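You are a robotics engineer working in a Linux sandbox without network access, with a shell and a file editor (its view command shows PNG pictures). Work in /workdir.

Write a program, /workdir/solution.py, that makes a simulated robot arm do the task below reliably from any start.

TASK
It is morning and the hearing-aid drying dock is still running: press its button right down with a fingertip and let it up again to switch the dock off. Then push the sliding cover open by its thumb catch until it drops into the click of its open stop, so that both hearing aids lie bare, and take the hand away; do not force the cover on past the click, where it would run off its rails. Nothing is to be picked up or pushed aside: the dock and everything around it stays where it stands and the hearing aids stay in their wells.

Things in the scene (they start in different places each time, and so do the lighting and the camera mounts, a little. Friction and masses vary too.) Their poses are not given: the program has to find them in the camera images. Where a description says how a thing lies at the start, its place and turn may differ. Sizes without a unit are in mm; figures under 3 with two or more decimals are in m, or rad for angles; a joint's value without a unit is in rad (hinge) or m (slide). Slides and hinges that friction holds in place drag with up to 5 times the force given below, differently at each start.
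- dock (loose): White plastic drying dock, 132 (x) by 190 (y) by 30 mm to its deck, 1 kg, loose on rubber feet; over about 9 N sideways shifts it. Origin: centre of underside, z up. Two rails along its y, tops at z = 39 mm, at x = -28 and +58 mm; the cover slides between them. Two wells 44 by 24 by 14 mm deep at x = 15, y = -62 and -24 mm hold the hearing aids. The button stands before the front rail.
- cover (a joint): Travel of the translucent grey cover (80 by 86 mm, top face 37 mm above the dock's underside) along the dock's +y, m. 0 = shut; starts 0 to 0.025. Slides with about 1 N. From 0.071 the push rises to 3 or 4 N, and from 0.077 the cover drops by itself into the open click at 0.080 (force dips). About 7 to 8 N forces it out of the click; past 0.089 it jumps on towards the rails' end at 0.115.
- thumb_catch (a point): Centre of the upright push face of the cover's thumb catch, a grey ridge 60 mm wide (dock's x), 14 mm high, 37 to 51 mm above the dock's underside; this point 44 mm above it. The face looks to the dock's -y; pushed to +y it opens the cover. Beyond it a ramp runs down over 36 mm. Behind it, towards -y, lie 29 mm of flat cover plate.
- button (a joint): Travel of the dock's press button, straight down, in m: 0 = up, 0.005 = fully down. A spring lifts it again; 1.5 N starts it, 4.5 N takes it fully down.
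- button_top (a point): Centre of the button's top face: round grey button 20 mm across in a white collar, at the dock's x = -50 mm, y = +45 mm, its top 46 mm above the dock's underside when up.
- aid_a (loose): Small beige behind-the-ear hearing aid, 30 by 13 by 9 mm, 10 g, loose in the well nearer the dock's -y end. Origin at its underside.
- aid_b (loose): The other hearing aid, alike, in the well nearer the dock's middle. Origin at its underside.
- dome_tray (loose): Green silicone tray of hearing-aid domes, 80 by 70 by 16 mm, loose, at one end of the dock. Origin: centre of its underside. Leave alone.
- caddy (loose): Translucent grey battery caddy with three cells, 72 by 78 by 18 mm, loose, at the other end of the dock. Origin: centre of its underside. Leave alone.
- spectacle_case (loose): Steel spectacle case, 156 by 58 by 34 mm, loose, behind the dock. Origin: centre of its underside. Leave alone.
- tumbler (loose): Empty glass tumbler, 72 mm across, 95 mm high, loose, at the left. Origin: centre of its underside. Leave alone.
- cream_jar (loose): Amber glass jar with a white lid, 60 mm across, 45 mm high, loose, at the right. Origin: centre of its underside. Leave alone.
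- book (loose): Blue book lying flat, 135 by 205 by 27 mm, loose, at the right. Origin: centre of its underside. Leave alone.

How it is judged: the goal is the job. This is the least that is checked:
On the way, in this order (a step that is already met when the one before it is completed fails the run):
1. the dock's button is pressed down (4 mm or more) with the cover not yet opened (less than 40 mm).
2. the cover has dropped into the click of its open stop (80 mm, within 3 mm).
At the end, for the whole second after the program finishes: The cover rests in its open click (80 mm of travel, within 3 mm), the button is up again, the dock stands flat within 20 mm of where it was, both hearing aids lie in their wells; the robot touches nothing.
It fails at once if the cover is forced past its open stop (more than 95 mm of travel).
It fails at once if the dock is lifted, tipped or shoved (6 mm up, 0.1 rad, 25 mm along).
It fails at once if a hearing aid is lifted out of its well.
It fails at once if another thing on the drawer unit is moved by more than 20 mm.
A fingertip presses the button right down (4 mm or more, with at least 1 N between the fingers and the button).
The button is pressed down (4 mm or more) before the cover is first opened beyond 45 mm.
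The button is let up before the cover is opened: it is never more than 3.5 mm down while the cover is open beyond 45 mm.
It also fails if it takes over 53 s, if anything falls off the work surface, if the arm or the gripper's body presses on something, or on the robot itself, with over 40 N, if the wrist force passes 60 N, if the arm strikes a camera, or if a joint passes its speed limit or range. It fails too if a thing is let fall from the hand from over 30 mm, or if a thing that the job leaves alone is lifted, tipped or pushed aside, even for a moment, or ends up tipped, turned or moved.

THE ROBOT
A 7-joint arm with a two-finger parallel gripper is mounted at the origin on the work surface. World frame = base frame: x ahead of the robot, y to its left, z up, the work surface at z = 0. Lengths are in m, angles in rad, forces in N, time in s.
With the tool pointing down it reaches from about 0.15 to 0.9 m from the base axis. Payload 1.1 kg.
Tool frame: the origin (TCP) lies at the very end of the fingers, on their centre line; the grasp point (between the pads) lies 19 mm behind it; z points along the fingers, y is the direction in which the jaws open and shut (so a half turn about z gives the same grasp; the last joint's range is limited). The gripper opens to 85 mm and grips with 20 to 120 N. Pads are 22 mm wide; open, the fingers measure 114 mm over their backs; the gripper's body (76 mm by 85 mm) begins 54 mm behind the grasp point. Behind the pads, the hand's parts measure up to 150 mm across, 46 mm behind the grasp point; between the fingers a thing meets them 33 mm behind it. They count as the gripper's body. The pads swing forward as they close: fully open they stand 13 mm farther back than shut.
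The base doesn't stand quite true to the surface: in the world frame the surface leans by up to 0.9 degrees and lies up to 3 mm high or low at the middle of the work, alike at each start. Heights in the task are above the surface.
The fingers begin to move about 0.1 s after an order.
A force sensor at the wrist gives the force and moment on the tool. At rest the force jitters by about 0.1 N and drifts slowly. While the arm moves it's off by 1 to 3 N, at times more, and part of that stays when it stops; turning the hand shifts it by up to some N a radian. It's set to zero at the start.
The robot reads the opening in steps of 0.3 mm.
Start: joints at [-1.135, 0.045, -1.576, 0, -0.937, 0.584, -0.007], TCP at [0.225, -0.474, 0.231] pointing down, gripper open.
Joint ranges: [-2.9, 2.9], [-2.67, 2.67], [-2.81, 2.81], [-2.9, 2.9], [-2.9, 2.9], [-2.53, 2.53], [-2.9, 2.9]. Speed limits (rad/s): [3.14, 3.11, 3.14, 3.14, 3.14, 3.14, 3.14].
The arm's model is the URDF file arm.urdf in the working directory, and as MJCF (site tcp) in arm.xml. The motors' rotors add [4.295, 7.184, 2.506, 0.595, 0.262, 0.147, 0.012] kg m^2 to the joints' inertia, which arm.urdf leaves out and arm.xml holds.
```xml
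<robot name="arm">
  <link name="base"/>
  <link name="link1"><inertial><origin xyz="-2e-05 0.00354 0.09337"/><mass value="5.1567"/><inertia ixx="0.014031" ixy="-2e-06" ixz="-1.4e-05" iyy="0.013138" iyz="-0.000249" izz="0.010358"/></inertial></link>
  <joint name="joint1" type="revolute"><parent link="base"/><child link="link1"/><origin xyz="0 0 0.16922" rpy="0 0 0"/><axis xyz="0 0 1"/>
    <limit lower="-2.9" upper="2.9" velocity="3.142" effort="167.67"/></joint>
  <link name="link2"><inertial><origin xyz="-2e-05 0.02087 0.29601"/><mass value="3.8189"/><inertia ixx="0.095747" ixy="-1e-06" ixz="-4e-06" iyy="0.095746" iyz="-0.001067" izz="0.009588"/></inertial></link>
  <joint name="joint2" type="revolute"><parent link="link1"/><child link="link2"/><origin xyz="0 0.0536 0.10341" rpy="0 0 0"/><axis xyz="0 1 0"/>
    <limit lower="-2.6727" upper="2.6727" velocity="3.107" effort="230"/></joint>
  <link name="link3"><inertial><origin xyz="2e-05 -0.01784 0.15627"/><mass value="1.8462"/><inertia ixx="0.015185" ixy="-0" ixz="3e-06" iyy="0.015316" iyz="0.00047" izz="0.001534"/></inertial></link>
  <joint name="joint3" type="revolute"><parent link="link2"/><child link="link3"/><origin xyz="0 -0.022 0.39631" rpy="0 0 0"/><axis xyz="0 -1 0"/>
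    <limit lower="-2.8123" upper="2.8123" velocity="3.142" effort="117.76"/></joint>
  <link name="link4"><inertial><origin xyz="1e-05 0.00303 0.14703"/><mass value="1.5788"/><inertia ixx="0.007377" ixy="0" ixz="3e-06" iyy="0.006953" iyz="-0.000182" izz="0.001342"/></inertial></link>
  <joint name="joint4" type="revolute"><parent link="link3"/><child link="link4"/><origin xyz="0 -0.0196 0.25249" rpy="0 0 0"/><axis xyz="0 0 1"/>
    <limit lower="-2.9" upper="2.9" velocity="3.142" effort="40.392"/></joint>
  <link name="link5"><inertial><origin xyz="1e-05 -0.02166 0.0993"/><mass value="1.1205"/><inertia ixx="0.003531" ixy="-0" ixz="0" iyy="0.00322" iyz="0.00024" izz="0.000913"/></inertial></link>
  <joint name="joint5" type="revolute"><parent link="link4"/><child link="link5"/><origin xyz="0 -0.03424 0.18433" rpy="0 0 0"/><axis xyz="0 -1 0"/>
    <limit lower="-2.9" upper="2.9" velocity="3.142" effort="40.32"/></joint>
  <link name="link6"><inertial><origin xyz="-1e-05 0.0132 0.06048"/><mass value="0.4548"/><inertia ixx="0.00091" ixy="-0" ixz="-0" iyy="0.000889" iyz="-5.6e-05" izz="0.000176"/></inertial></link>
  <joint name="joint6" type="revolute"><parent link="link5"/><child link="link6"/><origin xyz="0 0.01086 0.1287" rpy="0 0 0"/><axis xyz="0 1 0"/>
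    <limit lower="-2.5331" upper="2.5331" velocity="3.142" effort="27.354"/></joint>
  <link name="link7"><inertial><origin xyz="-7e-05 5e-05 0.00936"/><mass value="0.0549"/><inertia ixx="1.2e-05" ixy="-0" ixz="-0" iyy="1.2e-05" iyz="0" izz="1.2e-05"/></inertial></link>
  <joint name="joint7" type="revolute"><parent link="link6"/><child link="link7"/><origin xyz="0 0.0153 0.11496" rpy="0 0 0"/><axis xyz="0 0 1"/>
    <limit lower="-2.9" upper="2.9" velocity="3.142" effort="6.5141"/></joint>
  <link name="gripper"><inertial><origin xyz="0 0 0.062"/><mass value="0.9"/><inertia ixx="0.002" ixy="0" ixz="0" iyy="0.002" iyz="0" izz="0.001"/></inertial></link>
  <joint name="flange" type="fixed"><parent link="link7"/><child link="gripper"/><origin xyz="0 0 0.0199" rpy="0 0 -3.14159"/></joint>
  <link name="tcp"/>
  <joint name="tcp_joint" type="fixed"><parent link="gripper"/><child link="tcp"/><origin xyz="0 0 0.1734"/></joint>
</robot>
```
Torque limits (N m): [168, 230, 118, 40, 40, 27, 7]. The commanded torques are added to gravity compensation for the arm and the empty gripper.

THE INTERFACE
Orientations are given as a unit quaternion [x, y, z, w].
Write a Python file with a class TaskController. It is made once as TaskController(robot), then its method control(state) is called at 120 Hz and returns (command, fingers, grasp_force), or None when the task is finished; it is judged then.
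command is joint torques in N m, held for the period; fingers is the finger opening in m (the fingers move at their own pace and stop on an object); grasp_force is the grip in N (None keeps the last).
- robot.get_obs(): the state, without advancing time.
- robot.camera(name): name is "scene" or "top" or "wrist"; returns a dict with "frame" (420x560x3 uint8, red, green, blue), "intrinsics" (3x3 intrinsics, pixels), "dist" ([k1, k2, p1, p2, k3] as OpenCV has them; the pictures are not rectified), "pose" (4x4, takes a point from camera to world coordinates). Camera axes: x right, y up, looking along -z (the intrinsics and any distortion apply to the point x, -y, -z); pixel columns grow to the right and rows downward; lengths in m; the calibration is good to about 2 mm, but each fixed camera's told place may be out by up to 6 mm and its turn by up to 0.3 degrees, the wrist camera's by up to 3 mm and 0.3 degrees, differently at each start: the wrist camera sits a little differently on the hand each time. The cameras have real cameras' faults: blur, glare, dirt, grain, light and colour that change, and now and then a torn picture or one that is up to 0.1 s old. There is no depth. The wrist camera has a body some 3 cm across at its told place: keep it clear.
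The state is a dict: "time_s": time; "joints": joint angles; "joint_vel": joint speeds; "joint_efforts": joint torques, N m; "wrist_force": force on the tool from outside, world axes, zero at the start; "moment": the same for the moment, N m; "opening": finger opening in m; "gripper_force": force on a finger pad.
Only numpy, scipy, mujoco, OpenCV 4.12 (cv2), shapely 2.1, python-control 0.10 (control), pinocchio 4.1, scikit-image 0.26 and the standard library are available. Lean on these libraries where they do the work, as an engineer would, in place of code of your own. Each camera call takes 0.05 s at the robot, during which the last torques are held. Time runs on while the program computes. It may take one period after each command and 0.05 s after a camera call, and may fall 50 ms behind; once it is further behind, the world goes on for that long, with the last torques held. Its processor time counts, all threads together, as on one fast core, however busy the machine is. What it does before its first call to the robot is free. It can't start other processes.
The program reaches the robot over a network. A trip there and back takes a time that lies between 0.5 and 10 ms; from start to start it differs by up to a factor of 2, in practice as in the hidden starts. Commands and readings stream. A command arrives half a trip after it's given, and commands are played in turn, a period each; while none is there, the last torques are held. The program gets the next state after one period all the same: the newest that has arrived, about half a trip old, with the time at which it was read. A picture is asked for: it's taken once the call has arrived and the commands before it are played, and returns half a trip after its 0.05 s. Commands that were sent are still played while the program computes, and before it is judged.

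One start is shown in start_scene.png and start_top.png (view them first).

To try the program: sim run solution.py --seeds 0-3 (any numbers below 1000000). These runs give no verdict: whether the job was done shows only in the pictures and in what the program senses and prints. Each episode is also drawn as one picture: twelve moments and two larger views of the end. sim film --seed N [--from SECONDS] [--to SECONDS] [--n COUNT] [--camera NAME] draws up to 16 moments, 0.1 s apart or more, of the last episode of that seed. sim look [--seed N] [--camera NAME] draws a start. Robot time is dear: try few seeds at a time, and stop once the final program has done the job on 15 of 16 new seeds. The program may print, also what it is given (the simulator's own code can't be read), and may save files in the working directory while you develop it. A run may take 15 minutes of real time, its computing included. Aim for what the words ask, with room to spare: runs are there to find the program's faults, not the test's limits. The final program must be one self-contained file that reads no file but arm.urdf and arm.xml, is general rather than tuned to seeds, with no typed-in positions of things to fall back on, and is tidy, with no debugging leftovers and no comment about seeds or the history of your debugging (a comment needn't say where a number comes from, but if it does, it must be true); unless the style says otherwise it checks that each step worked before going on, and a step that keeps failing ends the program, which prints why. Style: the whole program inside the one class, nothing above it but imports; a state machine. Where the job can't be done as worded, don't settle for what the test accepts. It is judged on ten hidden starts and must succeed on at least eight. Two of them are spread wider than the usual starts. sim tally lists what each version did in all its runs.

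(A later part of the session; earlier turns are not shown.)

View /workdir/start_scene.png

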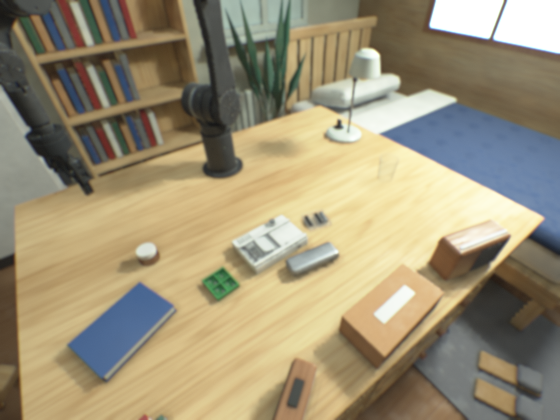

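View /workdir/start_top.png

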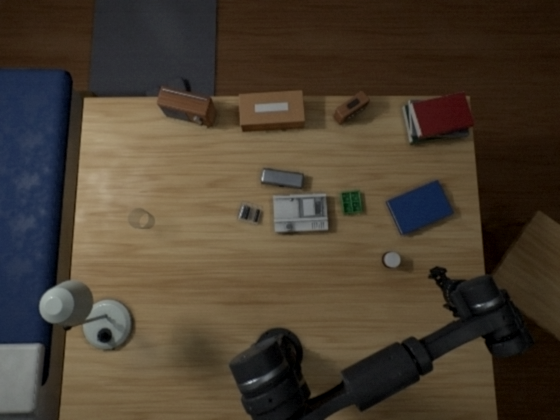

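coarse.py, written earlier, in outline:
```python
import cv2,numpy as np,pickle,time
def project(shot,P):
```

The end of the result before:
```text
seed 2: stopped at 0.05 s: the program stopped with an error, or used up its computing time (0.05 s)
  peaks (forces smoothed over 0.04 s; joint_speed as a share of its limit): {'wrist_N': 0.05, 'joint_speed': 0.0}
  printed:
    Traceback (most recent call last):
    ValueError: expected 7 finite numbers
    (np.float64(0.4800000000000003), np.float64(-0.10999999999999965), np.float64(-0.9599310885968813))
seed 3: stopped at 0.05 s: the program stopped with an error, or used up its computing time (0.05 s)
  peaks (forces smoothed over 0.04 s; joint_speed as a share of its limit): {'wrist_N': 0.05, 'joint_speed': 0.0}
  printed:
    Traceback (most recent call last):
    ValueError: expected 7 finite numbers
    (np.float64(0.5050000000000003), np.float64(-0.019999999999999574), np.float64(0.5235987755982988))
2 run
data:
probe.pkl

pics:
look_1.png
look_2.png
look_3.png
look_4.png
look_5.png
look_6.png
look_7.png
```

```bash
cd /workdir; python -c "
import pickle,probe
d=pickle.load(open('data/probe.pkl','rb'))
class R:
    def camera(s,n): return d[n]
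c=probe.TaskController(R());print(c.control(d['obs']),c.control(d['obs']))"
```

```text
(np.float64(0.4800000000000003), np.float64(-0.10999999999999965), np.float64(-0.9599310885968813))
(array([-4.34584335e+05, -2.22561689e+07,  3.49761978e+06, -8.45908547e+05,
       -4.59749121e+06,  3.40870981e+06, -4.36934799e+01]), 0.0, 40) (array([ 3.24653455e+03, -1.33488479e+05, -2.72543849e+05,  4.21372977e+03,
       -5.60294901e+03,  1.22086111e+04,  2.96133710e-02]), 0.0, 40)
```

```bash
cd /workdir; python - <<'E'
s=open('probe.py').read()
s=s.replace("        J[:,3]=0\n","")
open('probe.py','w').write(s)
E
cat > local.py <<'E'
import pickle,probe,mujoco,numpy as np
np.set_printoptions(precision=4, suppress=True)
d=pickle.load(open('data/probe.pkl','rb'))
class R:
    def camera(s,n): return dict(d[n])
m=mujoco.MjModel.from_xml_path('arm.xml');m.opt.gravity[:]=0;m.opt.timestep=1/480;D=mujoco.MjData(m);D.qpos[:]=d['obs']['joints']
c=probe.TaskController(R());Q=[np.zeros(7)]*2
while True:
    r=c.control(dict(d['obs'],joints=D.qpos.copy(),joint_vel=D.qvel.copy(),time_s=D.time))
    if r is None:break
    Q.append(r[0]);D.qfrc_applied[:]=Q.pop(0);mujoco.mj_step(m,D,4)
print(np.abs([l['qr']-l['joints'] for l in c.log]).max(0),np.abs([l['joint_vel'] for l in c.log]).max(0),D.qpos)
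E
python local.py && rm data/p_* && sim run probe.py --seeds 2-3; ls data pics
```

```text
(np.float64(0.4800000000000003), np.float64(-0.10999999999999965), np.float64(-0.9599310885968813))
[0.0002 0.0012 0.0013 0.0001 0.0004 0.0012 0.0013] [0.7545 0.1943 0.2391 0.0123 0.0777 0.1158 1.9098] [-0.1492  0.0973 -1.6284 -0.     -0.8916  0.5243 -0.7601]
seed 2: ran (12.31 s)
  peaks (forces smoothed over 0.04 s; joint_speed as a share of its limit): {'wrist_N': 3.55, 'joint_speed': 0.61}
  printed:
    (np.float64(0.4800000000000003), np.float64(-0.10999999999999965), np.float64(-0.9599310885968813))
seed 3: ran (12.31 s)
  peaks (forces smoothed over 0.04 s; joint_speed as a share of its limit): {'wrist_N': 3.53, 'joint_speed': 0.6}
  printed:
    (np.float64(0.5050000000000003), np.float64(-0.019999999999999574), np.float64(0.5235987755982988))
seed 2 drawn, picture: /workdir/pics/film_5_2.png
seed 3 drawn, picture: /workdir/pics/film_5_3.png
2 run
data:
p_480_-109.pkl
p_505_-19.pkl
probe.pkl

pics:
film_5_2.png
film_5_3.png
look_1.png
look_2.png
look_3.png
look_4.png
look_5.png
look_6.png
look_7.png
```

```bash
cd /workdir; python -c "import matplotlib;print(1)"; cat > an.py <<'E'
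import pickle,glob,cv2,numpy as np
rows=[]
for f in sorted(glob.glob('data/p_*')):
    c,sh,log=pickle.load(open(f,'rb'));rows.append(np.hstack([s['frame'][...,::-1] for s in sh[1:]]))
cv2.imwrite('m.png',np.vstack(rows))
E
python an.py
```

View /workdir/m.png

View /workdir/pics/film_5_2.png

```text
1
```

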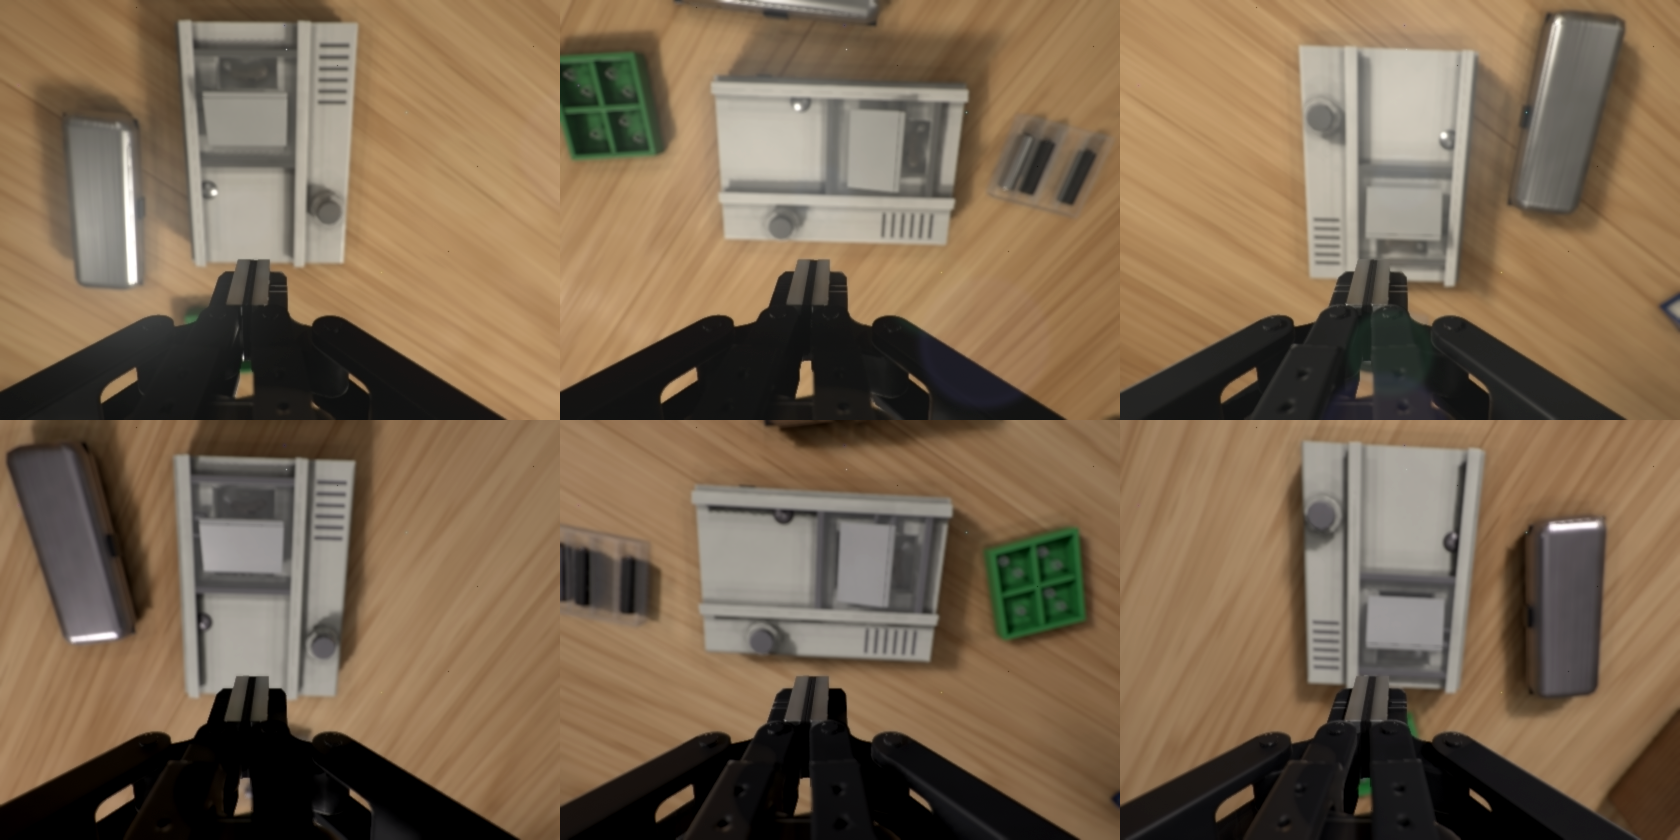

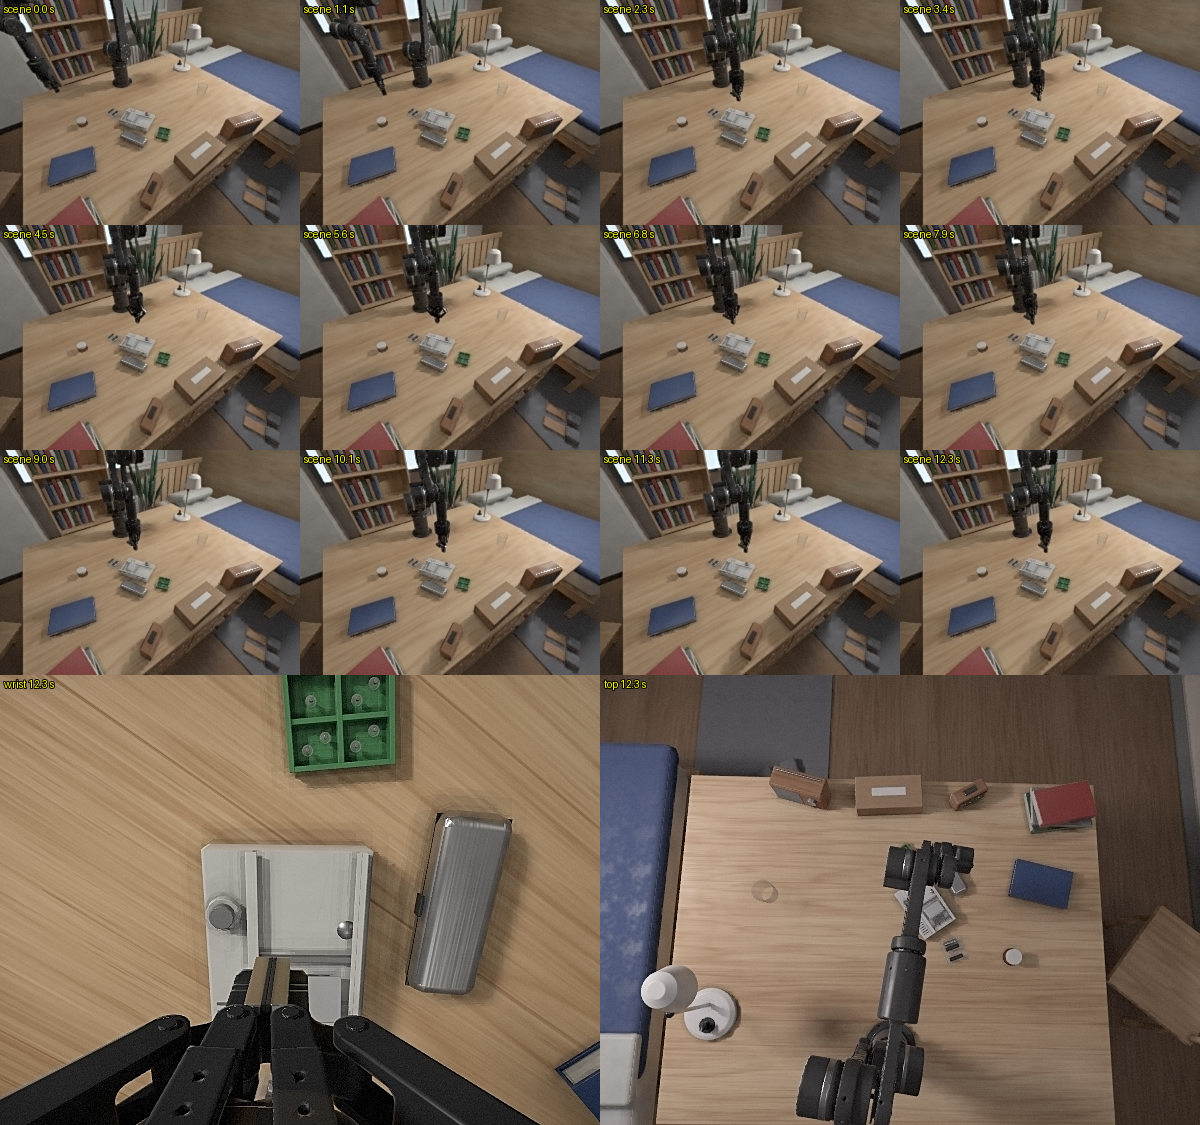

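```bash
cd /workdir; cat > an.py <<'E'
import pickle,glob,cv2,numpy as np,matplotlib.pyplot as plt
from coarse import project
fig,ax=plt.subplots(4,2,figsize=(18,14));rows=[]
fig2,ax2=plt.subplots(2,7,figsize=(20,7))
for k,f in enumerate(sorted(glob.glob('data/p_*'))):
    c,sh,log=pickle.load(open(f,'rb'));L={n:np.array([l[n] for l in log]) for n in log[0]};t=L['time_s']
    ax[0,k].plot(t,1e3*(L['p']-L['x'][:,:3]));ax[1,k].plot(t,L['qr']-L['joints']);ax[2,k].plot(t,L['wrist_force']);ax[3,k].plot(t,L['tau'])
    for j in range(7): ax2[k,j].plot(L['joint_vel'][:,j],L['tau'][:,j],'.',ms=2)
    g=np.arange(-.11,.11,.0003);h=np.arange(-.085,.085,.0003);X,Y=np.meshgrid(h,-g);a=c[2]
    P=np.stack([c[0]+X*np.cos(a)-Y*np.sin(a),c[1]+X*np.sin(a)+Y*np.cos(a),0*X+.037],-1)
    rows.append(np.hstack([cv2.remap(s['frame'][...,::-1],project(s,P).astype('f4'),None,cv2.INTER_CUBIC) for s in sh[1:]]))
fig.tight_layout();fig.savefig('a.png');fig2.tight_layout();fig2.savefig('b.png');cv2.imwrite('m.png',np.vstack(rows))
E
python an.py
```

View /workdir/m.png

View /workdir/a.png

View /workdir/b.png

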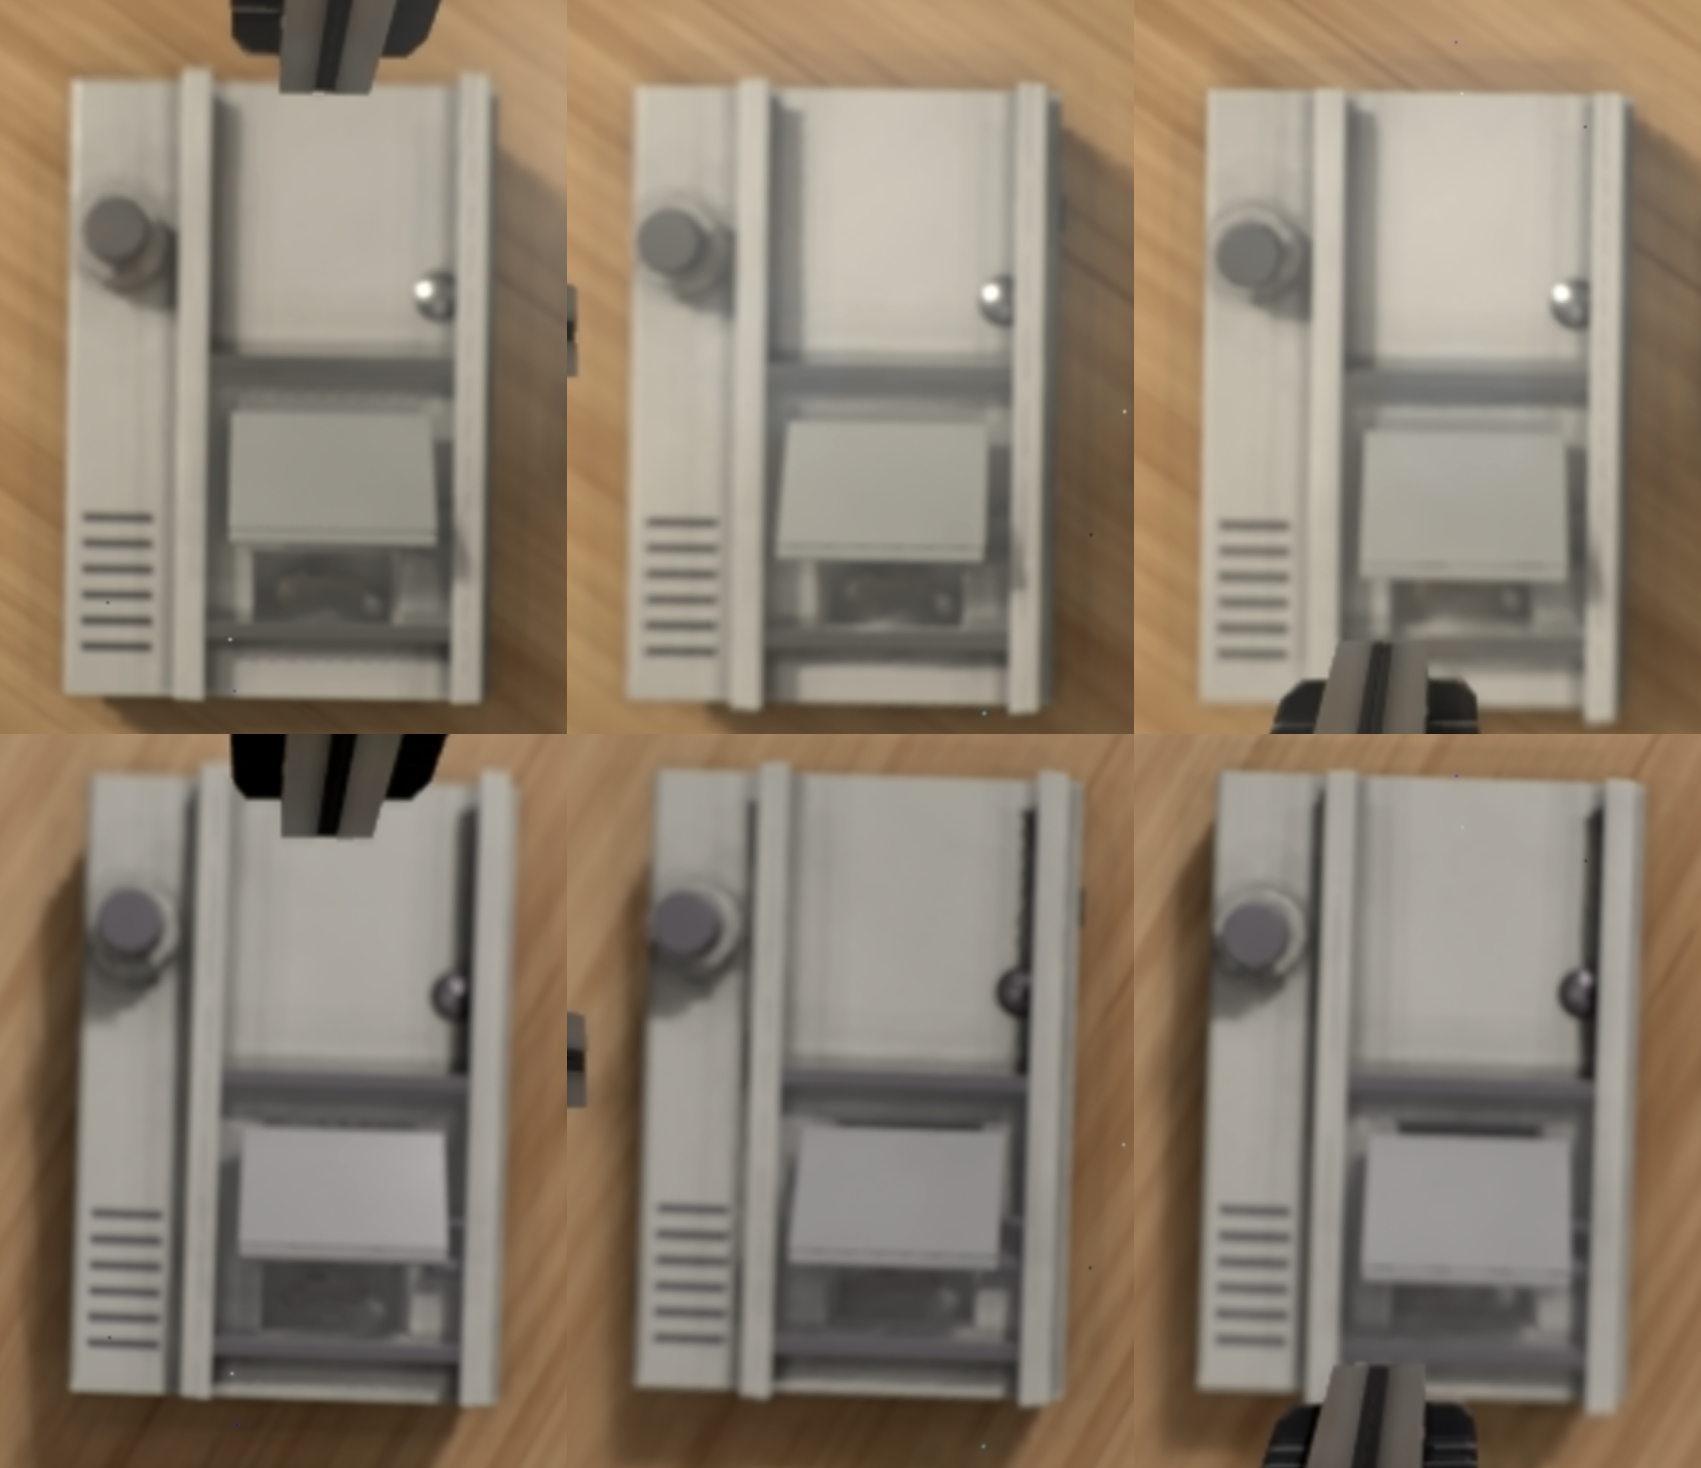

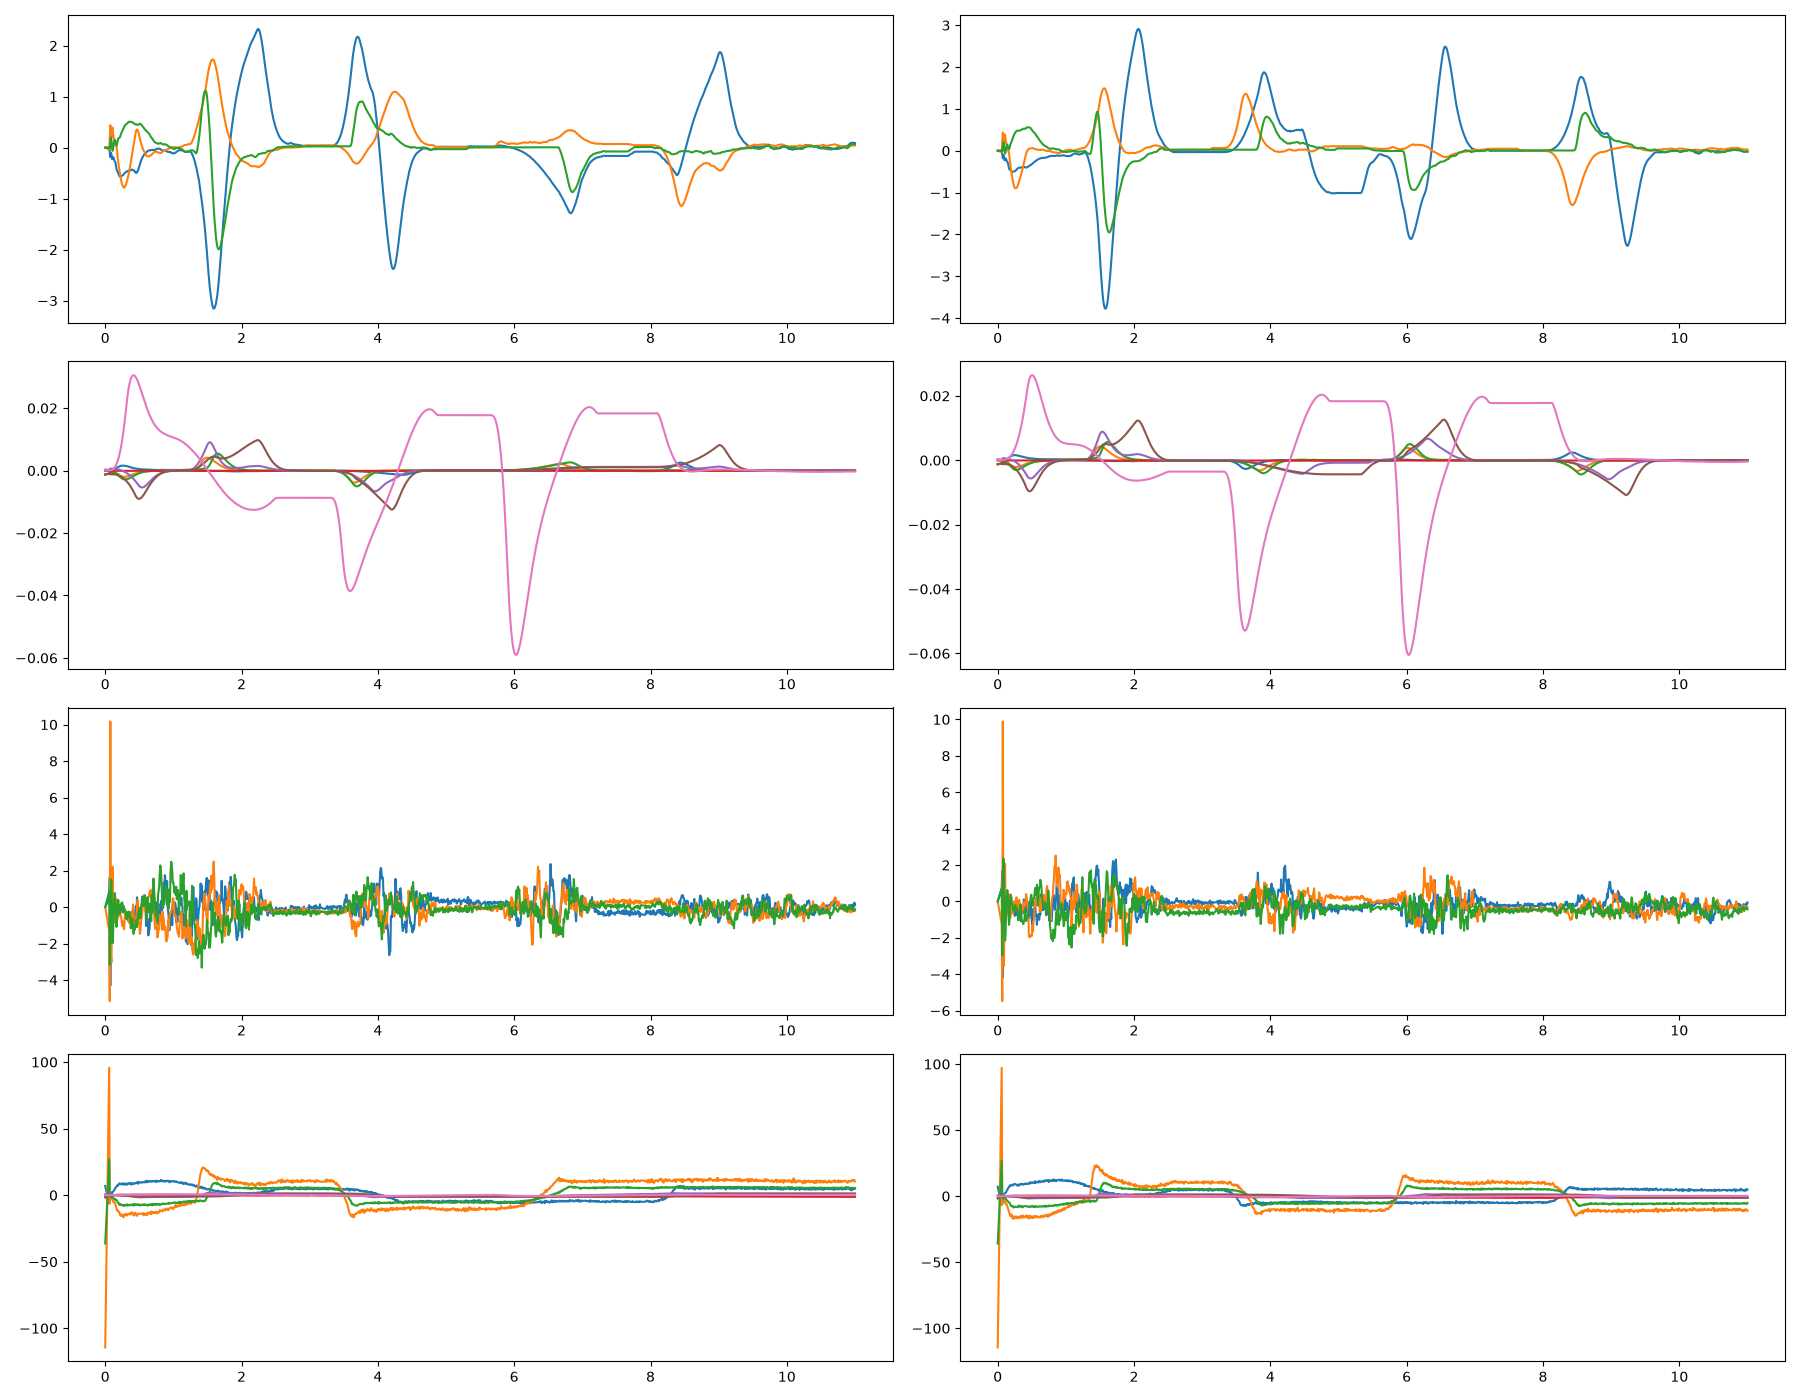

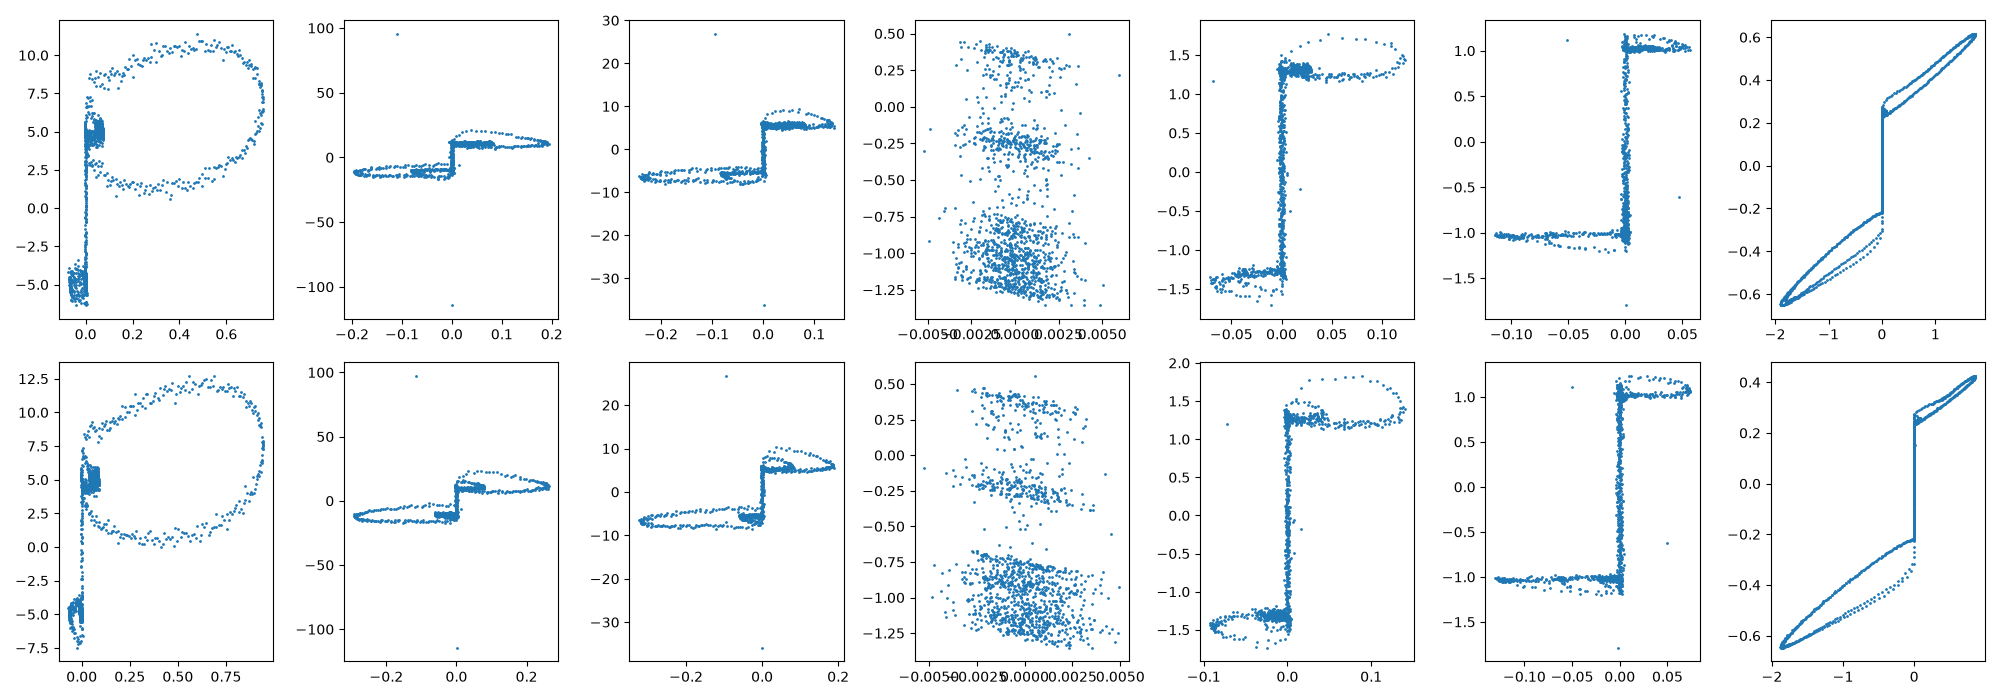

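```bash
cd /workdir; cat > solution.py <<'E'
from collections import Counter, deque

import cv2
import mujoco
import numpy as np
from scipy.ndimage import gaussian_filter1d
from scipy.optimize import least_squares
from scipy.spatial.transform import Rotation


class TaskController:
    """Switches the drying dock off and slides its cover into the open click.

    A state machine. Each state is a generator that yields once per control
    period and returns the name of the next state:

        find -> survey -> press -> slide -> inspect -> done

    A state whose check fails is tried again; one that keeps failing leads to
    give_up. Poses of the hand and of the dock are (x, y, z, yaw), and the hand
    points straight down with its fingers shut. Units are m, rad, N and s.
    """

    PERIOD = 1 / 120
    TRIES = 3
    GRIP = 40.0

    # Arm servo. The joint friction was read off logged torques.
    BANDWIDTH = 22.0
    DAMPING_RATIO = 0.8
    INTEGRAL_RATE = 5.0
    DRY_FRICTION = np.array([4.3, 9.6, 5.0, 1.2, 1.2, 0.96, 0.21])
    VISCOUS_FRICTION = np.array([2.5, 4.0, 3.0, 1.0, 1.0, 0.5, 0.2])

    # The dock, in its own frame.
    HALF_X, HALF_Y, DECK = 0.066, 0.095, 0.030
    BUTTON = np.array([-0.050, 0.045, 0.046])
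    COVER_X, COVER_TOP, CATCH_TOP = 0.015, 0.037, 0.051
    CATCH_SHUT_Y = -0.057
    CLICK = 0.080

    # The hand at work.
    PAD_HALF_WIDTH = 0.011
    VIEW_HEIGHT, HOVER_HEIGHT, PUSH_HEIGHT = 0.21, 0.075, 0.042
    VIEW_SETBACK = 0.042
    TOUCH_FORCE, PRESS_FORCE, PUSH_LIMIT = 1.0, 7.0, 6.5

    def __init__(self, robot):
        self.robot = robot
        self.model = mujoco.MjModel.from_xml_path("arm.xml")
        self.model.opt.gravity[:] = 0
        self.data = mujoco.MjData(self.model)
        self.states = {"find": self.find, "survey": self.survey, "press": self.press,
                       "slide": self.slide, "inspect": self.inspect, "give_up": self.give_up}
        self.active = self.find()
        self.failures = Counter()
        self.forces = deque(maxlen=36)
        self.obs = self.tcp = self.target = self.q_ref = None
        self.v_ref = np.zeros(7)
        self.integral = np.zeros(7)
        self.dock = None
        self.travel = None

    def control(self, state):
        self.obs = state
        self.forces.append(state["wrist_force"])
        self.tcp, turn, _ = self.kinematics(state["joints"])
        if self.target is None:
            self.q_ref = np.array(state["joints"])
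            self.target = np.r_[self.tcp, np.arctan2(turn[1, 0], turn[0, 0])]
        previous = self.target
        try:
            next(self.active)
        except StopIteration as ended:
            if ended.value == "done":
                return None
            self.active = self.states[ended.value]()
        return self.servo(previous), 0.0, self.GRIP

    # ---------------------------------------------------------------- states

    def find(self):
        """Place the dock roughly with the top camera."""
        yield from self.wait(0.15)
        self.dock = self.spot_dock(self.robot.camera("top"))
        if self.dock is None:
            return self.retry("find", "the top camera does not show the dock")
        return "survey"

    def survey(self):
        """Place the dock with two opposed wrist views, whose mounting errors cancel."""
        middle = self.nearest_turn(self.dock[3], np.pi / 2, self.bearing())
        yaws = sorted((middle - np.pi / 2, middle + np.pi / 2),
                      key=lambda yaw: abs(yaw - self.target[3]))
        views = []
        for yaw in yaws:
            view = yield from self.look(yaw)
            if view is None:
                return self.retry("survey", "the wrist camera does not show the dock")
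            views.append(view)
            self.dock = view[0]
        poses, travels = zip(*views)
        gap = poses[1] - poses[0]
        if np.hypot(*gap[:2]) > 0.016 or abs(gap[3]) > 0.03:
            return self.retry("survey", "the two views of the dock disagree")
        self.dock, self.travel = np.mean(poses, axis=0), min(travels)
        return "press"

    def press(self):
        """Press the button until it bottoms, then let it up."""
        yaw = self.work_yaw()

        def over_button(height):
            return np.r_[self.to_world(self.dock, self.BUTTON + [0, 0, height]), yaw]

        yield from self.move(over_button(0.030))
        yield from self.move(over_button(0.009), speed=0.04)
        zero = yield from self.tare()
        touch, load = None, 0.0
        for _ in self.creep(over_button(-0.014), 0.005):
            load = (self.force() - zero)[2]
            if load < self.TOUCH_FORCE:
                touch = self.tcp[2]
            if load > self.PRESS_FORCE:
                break
            yield
        yield from self.wait(0.25)
        stroke = touch - self.tcp[2]
        yield from self.move(self.target + [0, 0, 0.007, 0], speed=0.015)
        yield from self.rise(self.HOVER_HEIGHT)
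        if load <= self.PRESS_FORCE or not 0.004 < stroke < 0.008:
            return self.retry("survey", "the button's stroke was not felt")
        print(f"button pressed: stroke {stroke * 1e3:.1f} mm at {load:.1f} N")
        self.dock[2] = touch - self.BUTTON[2]
        return "slide"

    def slide(self):
        """Push the thumb catch with the side of the fingertips until the force dips."""
        yaw = self.work_yaw()
        along = np.array([-np.sin(self.dock[3]), np.cos(self.dock[3]), 0])

        def at_catch(travel, height=self.PUSH_HEIGHT):
            y = self.CATCH_SHUT_Y + travel - self.PAD_HALF_WIDTH
            return np.r_[self.to_world(self.dock, [self.COVER_X, y, height]), yaw]

        start = self.travel - 0.007
        yield from self.move(at_catch(start, self.HOVER_HEIGHT))
        yield from self.move(at_catch(start), speed=0.03)
        zero = yield from self.tare()
        for goal, speed in ((0.064, 0.025), (0.082, 0.005)):
            for _ in self.creep(at_catch(goal), speed):
                if (zero - self.force()) @ along > self.PUSH_LIMIT:
                    break
                yield
        yield from self.move(self.target - np.r_[along, 0] * 0.008, speed=0.02)
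        yield from self.rise(self.HOVER_HEIGHT)
        return "inspect"

    def inspect(self):
        """With the hand away, see that the cover rests in its click."""
        yield from self.look(self.target[3])
        yield from self.look(self.target[3] - np.pi * np.sign(self.target[3] - self.bearing()))
        return "done"

    def give_up(self):
        """Take the hand away and stop."""
        yield from self.rise(self.VIEW_HEIGHT)
        return "done"

    def retry(self, state, reason):
        """Count a failed check and name the state to go on with."""
        self.failures[reason] += 1
        if self.failures[reason] >= self.TRIES:
            print(f"giving up: {reason}")
            return "give_up"
        print(f"trying again: {reason}")
        return state

    # ---------------------------------------------------------------- motion

    def wait(self, seconds):
        for _ in range(round(seconds / self.PERIOD)):
            yield

    def move(self, goal, speed=0.22, turn_rate=1.2):
        """Minimum-jerk straight move at no more than these mean speeds."""
        start, span = self.target, goal - self.target
        distance = np.linalg.norm(span[:3])
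        seconds = max(distance / speed, abs(span[3]) / turn_rate, 3 * np.sqrt(distance), 0.1)
        for u in np.linspace(0, 1, round(seconds / self.PERIOD)):
            self.target = start + span * u ** 3 * (10 - 15 * u + 6 * u ** 2)
            yield

    def creep(self, goal, speed):
        """Slow straight move at constant speed."""
        steps = int(np.linalg.norm((goal - self.target)[:3]) / speed / self.PERIOD)
        for pose in np.linspace(self.target, goal, steps + 2)[1:]:
            self.target = pose
            yield

    def rise(self, height):
        yield from self.move(self.target + [0, 0, max(height - self.target[2], 0), 0])

    def tare(self):
        """Stand still and return the force sensor's offset."""
        yield from self.wait(0.45)
        return np.mean(self.forces, axis=0)

    def force(self):
        return np.mean(list(self.forces)[-6:], axis=0)

    def look(self, yaw):
        """View the dock from above: (its pose, the cover's travel), or None."""
        place = self.dock[:2] - self.VIEW_SETBACK * np.array([np.cos(yaw), np.sin(yaw)])
        yield from self.move(np.r_[place, self.VIEW_HEIGHT, yaw])
        yield from self.wait(0.2)
        for _ in range(self.TRIES):
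            yield from self.wait(0.15)
            view = self.read_dock(self.robot.camera("wrist"), self.dock)
            if view is not None:
                return view
        return None

    def bearing(self):
        """The hand's yaw over the dock with the last joint in mid range."""
        return np.arctan2(self.dock[1], self.dock[0])

    def work_yaw(self):
        """The hand's yaw that puts the pads' width along the cover's travel."""
        preferred = self.bearing() + np.clip(self.target[3] - self.bearing(), -0.9, 0.9)
        return self.nearest_turn(self.dock[3] + np.pi / 2, np.pi, preferred)

    @staticmethod
    def nearest_turn(angle, step, preferred):
        return angle + step * np.round((preferred - angle) / step)

    # ----------------------------------------------------------------- servo

    def kinematics(self, joints):
        """Position, rotation and Jacobian of the TCP."""
        self.data.qpos[:] = joints
        mujoco.mj_kinematics(self.model, self.data)
        mujoco.mj_comPos(self.model, self.data)
        site, jacobian = self.data.site("tcp"), np.zeros((6, 7))
        mujoco.mj_jacSite(self.model, self.data, jacobian[:3], jacobian[3:], site.id)
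        return site.xpos.copy(), site.xmat.reshape(3, 3).copy(), jacobian

    def servo(self, previous):
        """Torques that follow the target: resolved rates, then computed torque."""
        position, turn, jacobian = self.kinematics(self.q_ref)
        wanted = Rotation.from_euler("xz", [np.pi, previous[3]]).as_matrix()
        drift = np.r_[previous[:3] - position, Rotation.from_matrix(wanted @ turn.T).as_rotvec()]
        rate = (self.target - previous) / self.PERIOD
        twist = np.r_[rate[:3], 0, 0, rate[3]] + 5 * drift
        v_ref = jacobian.T @ np.linalg.solve(jacobian @ jacobian.T + 1e-5 * np.eye(6), twist)
        a_ref = np.clip((v_ref - self.v_ref) / self.PERIOD, -4, 4)
        error = self.q_ref - self.obs["joints"]
        self.q_ref, self.v_ref = self.q_ref + v_ref * self.PERIOD, v_ref

        self.integral = np.clip(self.integral + self.INTEGRAL_RATE * error * self.PERIOD, -0.03, 0.03)
        wanted_acceleration = (
            a_ref + self.BANDWIDTH ** 2 * (error + self.integral)
            + 2 * self.DAMPING_RATIO * self.BANDWIDTH * (v_ref - self.obs["joint_vel"]))
        self.data.qvel[:] = v_ref
        self.data.qacc[:] = wanted_acceleration
        mujoco.mj_inverse(self.model, self.data)
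        friction = self.DRY_FRICTION * np.tanh(v_ref / 0.001) + self.VISCOUS_FRICTION * v_ref
        return self.data.qfrc_inverse + friction

    # ---------------------------------------------------------------- vision

    @staticmethod
    def to_world(pose, points):
        c, s = np.cos(pose[3]), np.sin(pose[3])
        return np.asarray(points) @ np.array([[c, s, 0], [-s, c, 0], [0, 0, 1]]) + pose[:3]

    @staticmethod
    def grid(xs, ys, z):
        """Level grid of points, a row for each y."""
        return np.stack(np.broadcast_arrays(xs[None, :], ys[:, None], z), axis=-1)

    @staticmethod
    def sample(shot, points):
        """The picture's colours at a two-dimensional array of world points."""
        local = (points - shot["pose"][:3, 3]) @ shot["pose"][:3, :3] * [1, -1, -1]
        pixels, _ = cv2.projectPoints(local.reshape(-1, 3), np.zeros(3), np.zeros(3),
                                      shot["intrinsics"], shot["dist"])
        pixels = pixels.reshape(*points.shape[:2], 2).astype(np.float32)
        return cv2.remap(shot["frame"].astype(np.float32), pixels, None, cv2.INTER_LINEAR) + 4

    def spot_dock(self, shot):
        """Pose, but for a half turn, of a dock-sized patch that is paler than wood; or None."""
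        cell = 0.005
        points = self.grid(np.arange(0.15, 0.9, cell), np.arange(-0.5, 0.5, cell), self.DECK)
        red, green, blue = np.moveaxis(np.log(self.sample(shot, points)), -1, 0)
        cool = blue - red - np.median(blue - red)
        light = green - np.median(green)
        pale = np.interp(cool, [0, 0.3, 0.9, 1.1], [0, 1, 1, 0]) * np.interp(light, [-0.9, -0.5], [0, 1])
        span = np.arange(-28, 29) * cell
        yaws = np.radians(np.arange(-90, 90, 5))
        scores = []
        for yaw in yaws:
            local = self.to_world(np.array([0, 0, 0, -yaw]), self.grid(span, span, 0))
            outside = (np.abs(local[..., :2]) - [self.HALF_X, self.HALF_Y]).max(axis=-1)
            body, rim = outside < 0, (outside > 0.004) & (outside < 0.02)
            scores.append(cv2.filter2D(pale, -1, body / body.sum() - rim / rim.sum()))
        turn, row, column = np.unravel_index(np.argmax(scores), np.shape(scores))
        if scores[turn][row, column] < 0.45:
            return None
        return np.r_[points[row, column, :2], 0, yaws[turn]]

    def read_dock(self, shot, guess):
        """(The dock's pose, the cover's travel) in a wrist picture, or None."""
        for half_turn in (0, np.pi):
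            pose = guess + [0, 0, 0, half_turn]
            for reach in (0.026, 0.010, 0.006):
                pose, support = self.fit_outline(shot, pose, reach)
            if support > 0.6 and abs(pose[2]) < 0.015 and self.button_contrast(shot, pose) > 0.15:
                return pose, self.cover_travel(shot, pose)
        return None

    def fit_outline(self, shot, pose, reach):
        """Fit the deck's outline to the steps from white to wood within reach of it.

        Returns the pose and the share of the steps that lie on the outline.
        """
        between_rails = np.r_[np.linspace(-0.060, -0.039, 8), np.linspace(-0.017, 0.046, 22)]
        lengthwise = np.linspace(-0.086, 0.086, 30)
        points, normals = [], []
        for side in (-1, 1):
            points += [[side * self.HALF_X, y, self.DECK] for y in lengthwise]
            points += [[x, side * self.HALF_Y, self.DECK] for x in between_rails]
            normals += [[side, 0, 0]] * len(lengthwise) + [[0, side, 0]] * len(between_rails)
        points, normals = np.array(points), np.array(normals)

        deck = self.grid(np.linspace(-0.05, 0.05, 15), np.linspace(-0.08, 0.08, 15), self.DECK)
        white = self.sample(shot, self.to_world(pose, deck))
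        balance = np.median(white[..., 0] / white[..., 2])
        offsets = np.arange(-reach, reach, 0.0002)
        across = self.to_world(pose, points[:, None] + offsets[:, None] * normals[:, None])
        colours = self.sample(shot, across)
        wood = colours[..., 0] - balance * colours[..., 2]
        steps = gaussian_filter1d(wood, 6, axis=1, order=1).argmax(axis=1)
        eye = shot["pose"][:3, 3]
        rays = across[np.arange(len(points)), steps] - eye

        def misses(trial):
            seen = eye + rays * (trial[2] + self.DECK - eye[2]) / rays[:, 2:]
            outward = self.to_world(trial, normals) - trial[:3]
            return np.sum((seen - self.to_world(trial, points)) * outward, axis=1) * 1e3

        fit = least_squares(misses, pose, loss="soft_l1", f_scale=0.4, x_scale=[1, 1, 3, 10])
        return fit.x, np.mean(np.abs(fit.fun) < 1.2)

    def button_contrast(self, shot, pose):
        """How much darker the button's place is than the deck on both sides of it."""
        span = np.linspace(-0.006, 0.006, 7)
        drop = self.DECK - self.BUTTON[2]
        button, *deck = (
            np.median(self.sample(shot, self.to_world(pose, self.grid(span, span, 0) + self.BUTTON + shift)))
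            for shift in ([0, 0, 0], [0, -0.04, drop], [0, 0.038, drop]))
        return 1 - button / min(deck)

    def cover_travel(self, shot, pose):
        return 0.0
E
cat > devtail.py <<'E'

import pickle
_Base=TaskController
class TaskController(_Base):
    def __init__(s,robot):
        s.shots=[];s.log=[]
        class R:
            def camera(_,n):
                sh=robot.camera(n);s.shots.append(dict(sh,name=n,state=s.active.__name__,t=s.obs['time_s'],guess=None if s.dock is None else s.dock.copy()));return sh
        super().__init__(R())
    def read_dock(s,shot,guess):
        r=super().read_dock(shot,guess);s.shots[-1]['res']=r
        print('view',None if r is None else (np.round(r[0]*[1e3,1e3,1e3,57.3],1).tolist(),round(float(r[1])*1e3,1)));return r
    def control(s,st):
        r=super().control(st)
        if r is None:
            pickle.dump((s.dock,s.shots,s.log),open('/workdir/data/r_%d.pkl'%(abs(s.shots[0]['pose'][:3,3].sum())*1e5),'wb'));print('id %d'%(abs(s.shots[0]['pose'][:3,3].sum())*1e5))
        else: s.log.append(dict(st,tau=r[0],tcp=s.tcp,target=s.target,qr=s.q_ref,state=s.active.__name__))
        return r
E
cat > local.py <<'E'
import pickle,glob,mujoco,numpy as np,time
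from solution import TaskController as T
np.set_printoptions(precision=4, suppress=True)
c=T(None)
for f in sorted(glob.glob('data/p_*')):
    _,sh,_=pickle.load(open(f,'rb'));t=time.process_time();g=c.spot_dock(sh[0]);print(g,time.process_time()-t)
    for s in sh[1:]:
      for h in (0,np.pi):
        p=g+[0,0,0,h];t=time.process_time()
        for r in (.026,.01,.006):p,su=c.fit_outline(s,p,r)
        print('  ',p,su,c.button_contrast(s,p),time.process_time()-t)
d=pickle.load(open('data/probe.pkl','rb'))
class R:
    def camera(s,n): return dict(d[n])
m=mujoco.MjModel.from_xml_path('arm.xml');m.opt.gravity[:]=0;m.opt.timestep=1/480;m.dof_frictionloss[:]=T.DRY_FRICTION*1.06;m.dof_damping[:]=T.VISCOUS_FRICTION;m.opt.noslip_iterations=10;D=mujoco.MjData(m);D.qpos[:]=d['obs']['joints']
c=T(R());c.read_dock=lambda s,g:(g,0.);c.retry=lambda *a:'slide';Q=[np.zeros(7)]*2;E=[];V=[];t=time.process_time()
while True:
    r=c.control(dict(d['obs'],joints=D.qpos.copy(),joint_vel=D.qvel.copy(),time_s=D.time))
    if r is None:break
    Q.append(r[0]);D.qfrc_applied[:]=Q.pop(0);mujoco.mj_step(m,D,4);E.append(c.kinematics(D.qpos)[0]-c.target[:3]);V.append(D.qvel.copy())
print(D.time,time.process_time()-t,np.abs(E).max(0),np.abs(V).max(0))
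E
python local.py
```

```text
[ 0.48   -0.11    0.     -0.9599] 0.061342463999999985
   [ 0.4751 -0.1126 -0.0018 -0.9759] 0.925 0.41200423 0.016603334999999886
   [ 0.4751 -0.1126 -0.0014  2.1661] 0.8916666666666667 0.08927107 0.014676402000000088
   [ 0.4709 -0.1121 -0.0013 -0.9751] 0.9833333333333333 0.35810757 0.01420772200000009
   [ 0.4709 -0.1122 -0.0009  2.1667] 0.875 0.28927374 0.015754405000000027
   [ 0.4702 -0.1162 -0.0018 -0.9766] 0.8916666666666667 0.37127554 0.015568934000000034
   [ 0.4701 -0.1163 -0.0012  2.1661] 0.8416666666666667 0.20248985 0.01528545399999981
[ 0.505  -0.02    0.      0.5236] 0.05534797499999988
   [ 0.5053 -0.0142  0.0006  0.4898] 0.8833333333333333 0.41104293 0.01492882299999998
   [ 0.5052 -0.0141  0.0012  3.6321] 0.8583333333333333 -0.7334633 0.014954772999999921
   [ 0.5035 -0.015   0.0009  0.49  ] 1.0 0.4293478 0.013782830999999884
   [ 0.5035 -0.015   0.0012  3.6316] 0.9083333333333333 -0.08096576 0.013979452000000059
   [ 0.5042 -0.0169  0.0008  0.4904] 0.9083333333333333 0.41573155 0.015086833000000022
   [ 0.5041 -0.0168  0.0008  3.632 ] 0.8583333333333333 -0.48284602 0.014020901000000086
28.2916666666757 0.4894873610000001 [0.0005 0.0009 0.0008] [0.8933 0.3753 0.2374 0.0061 0.252  0.2393 2.3499]
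```

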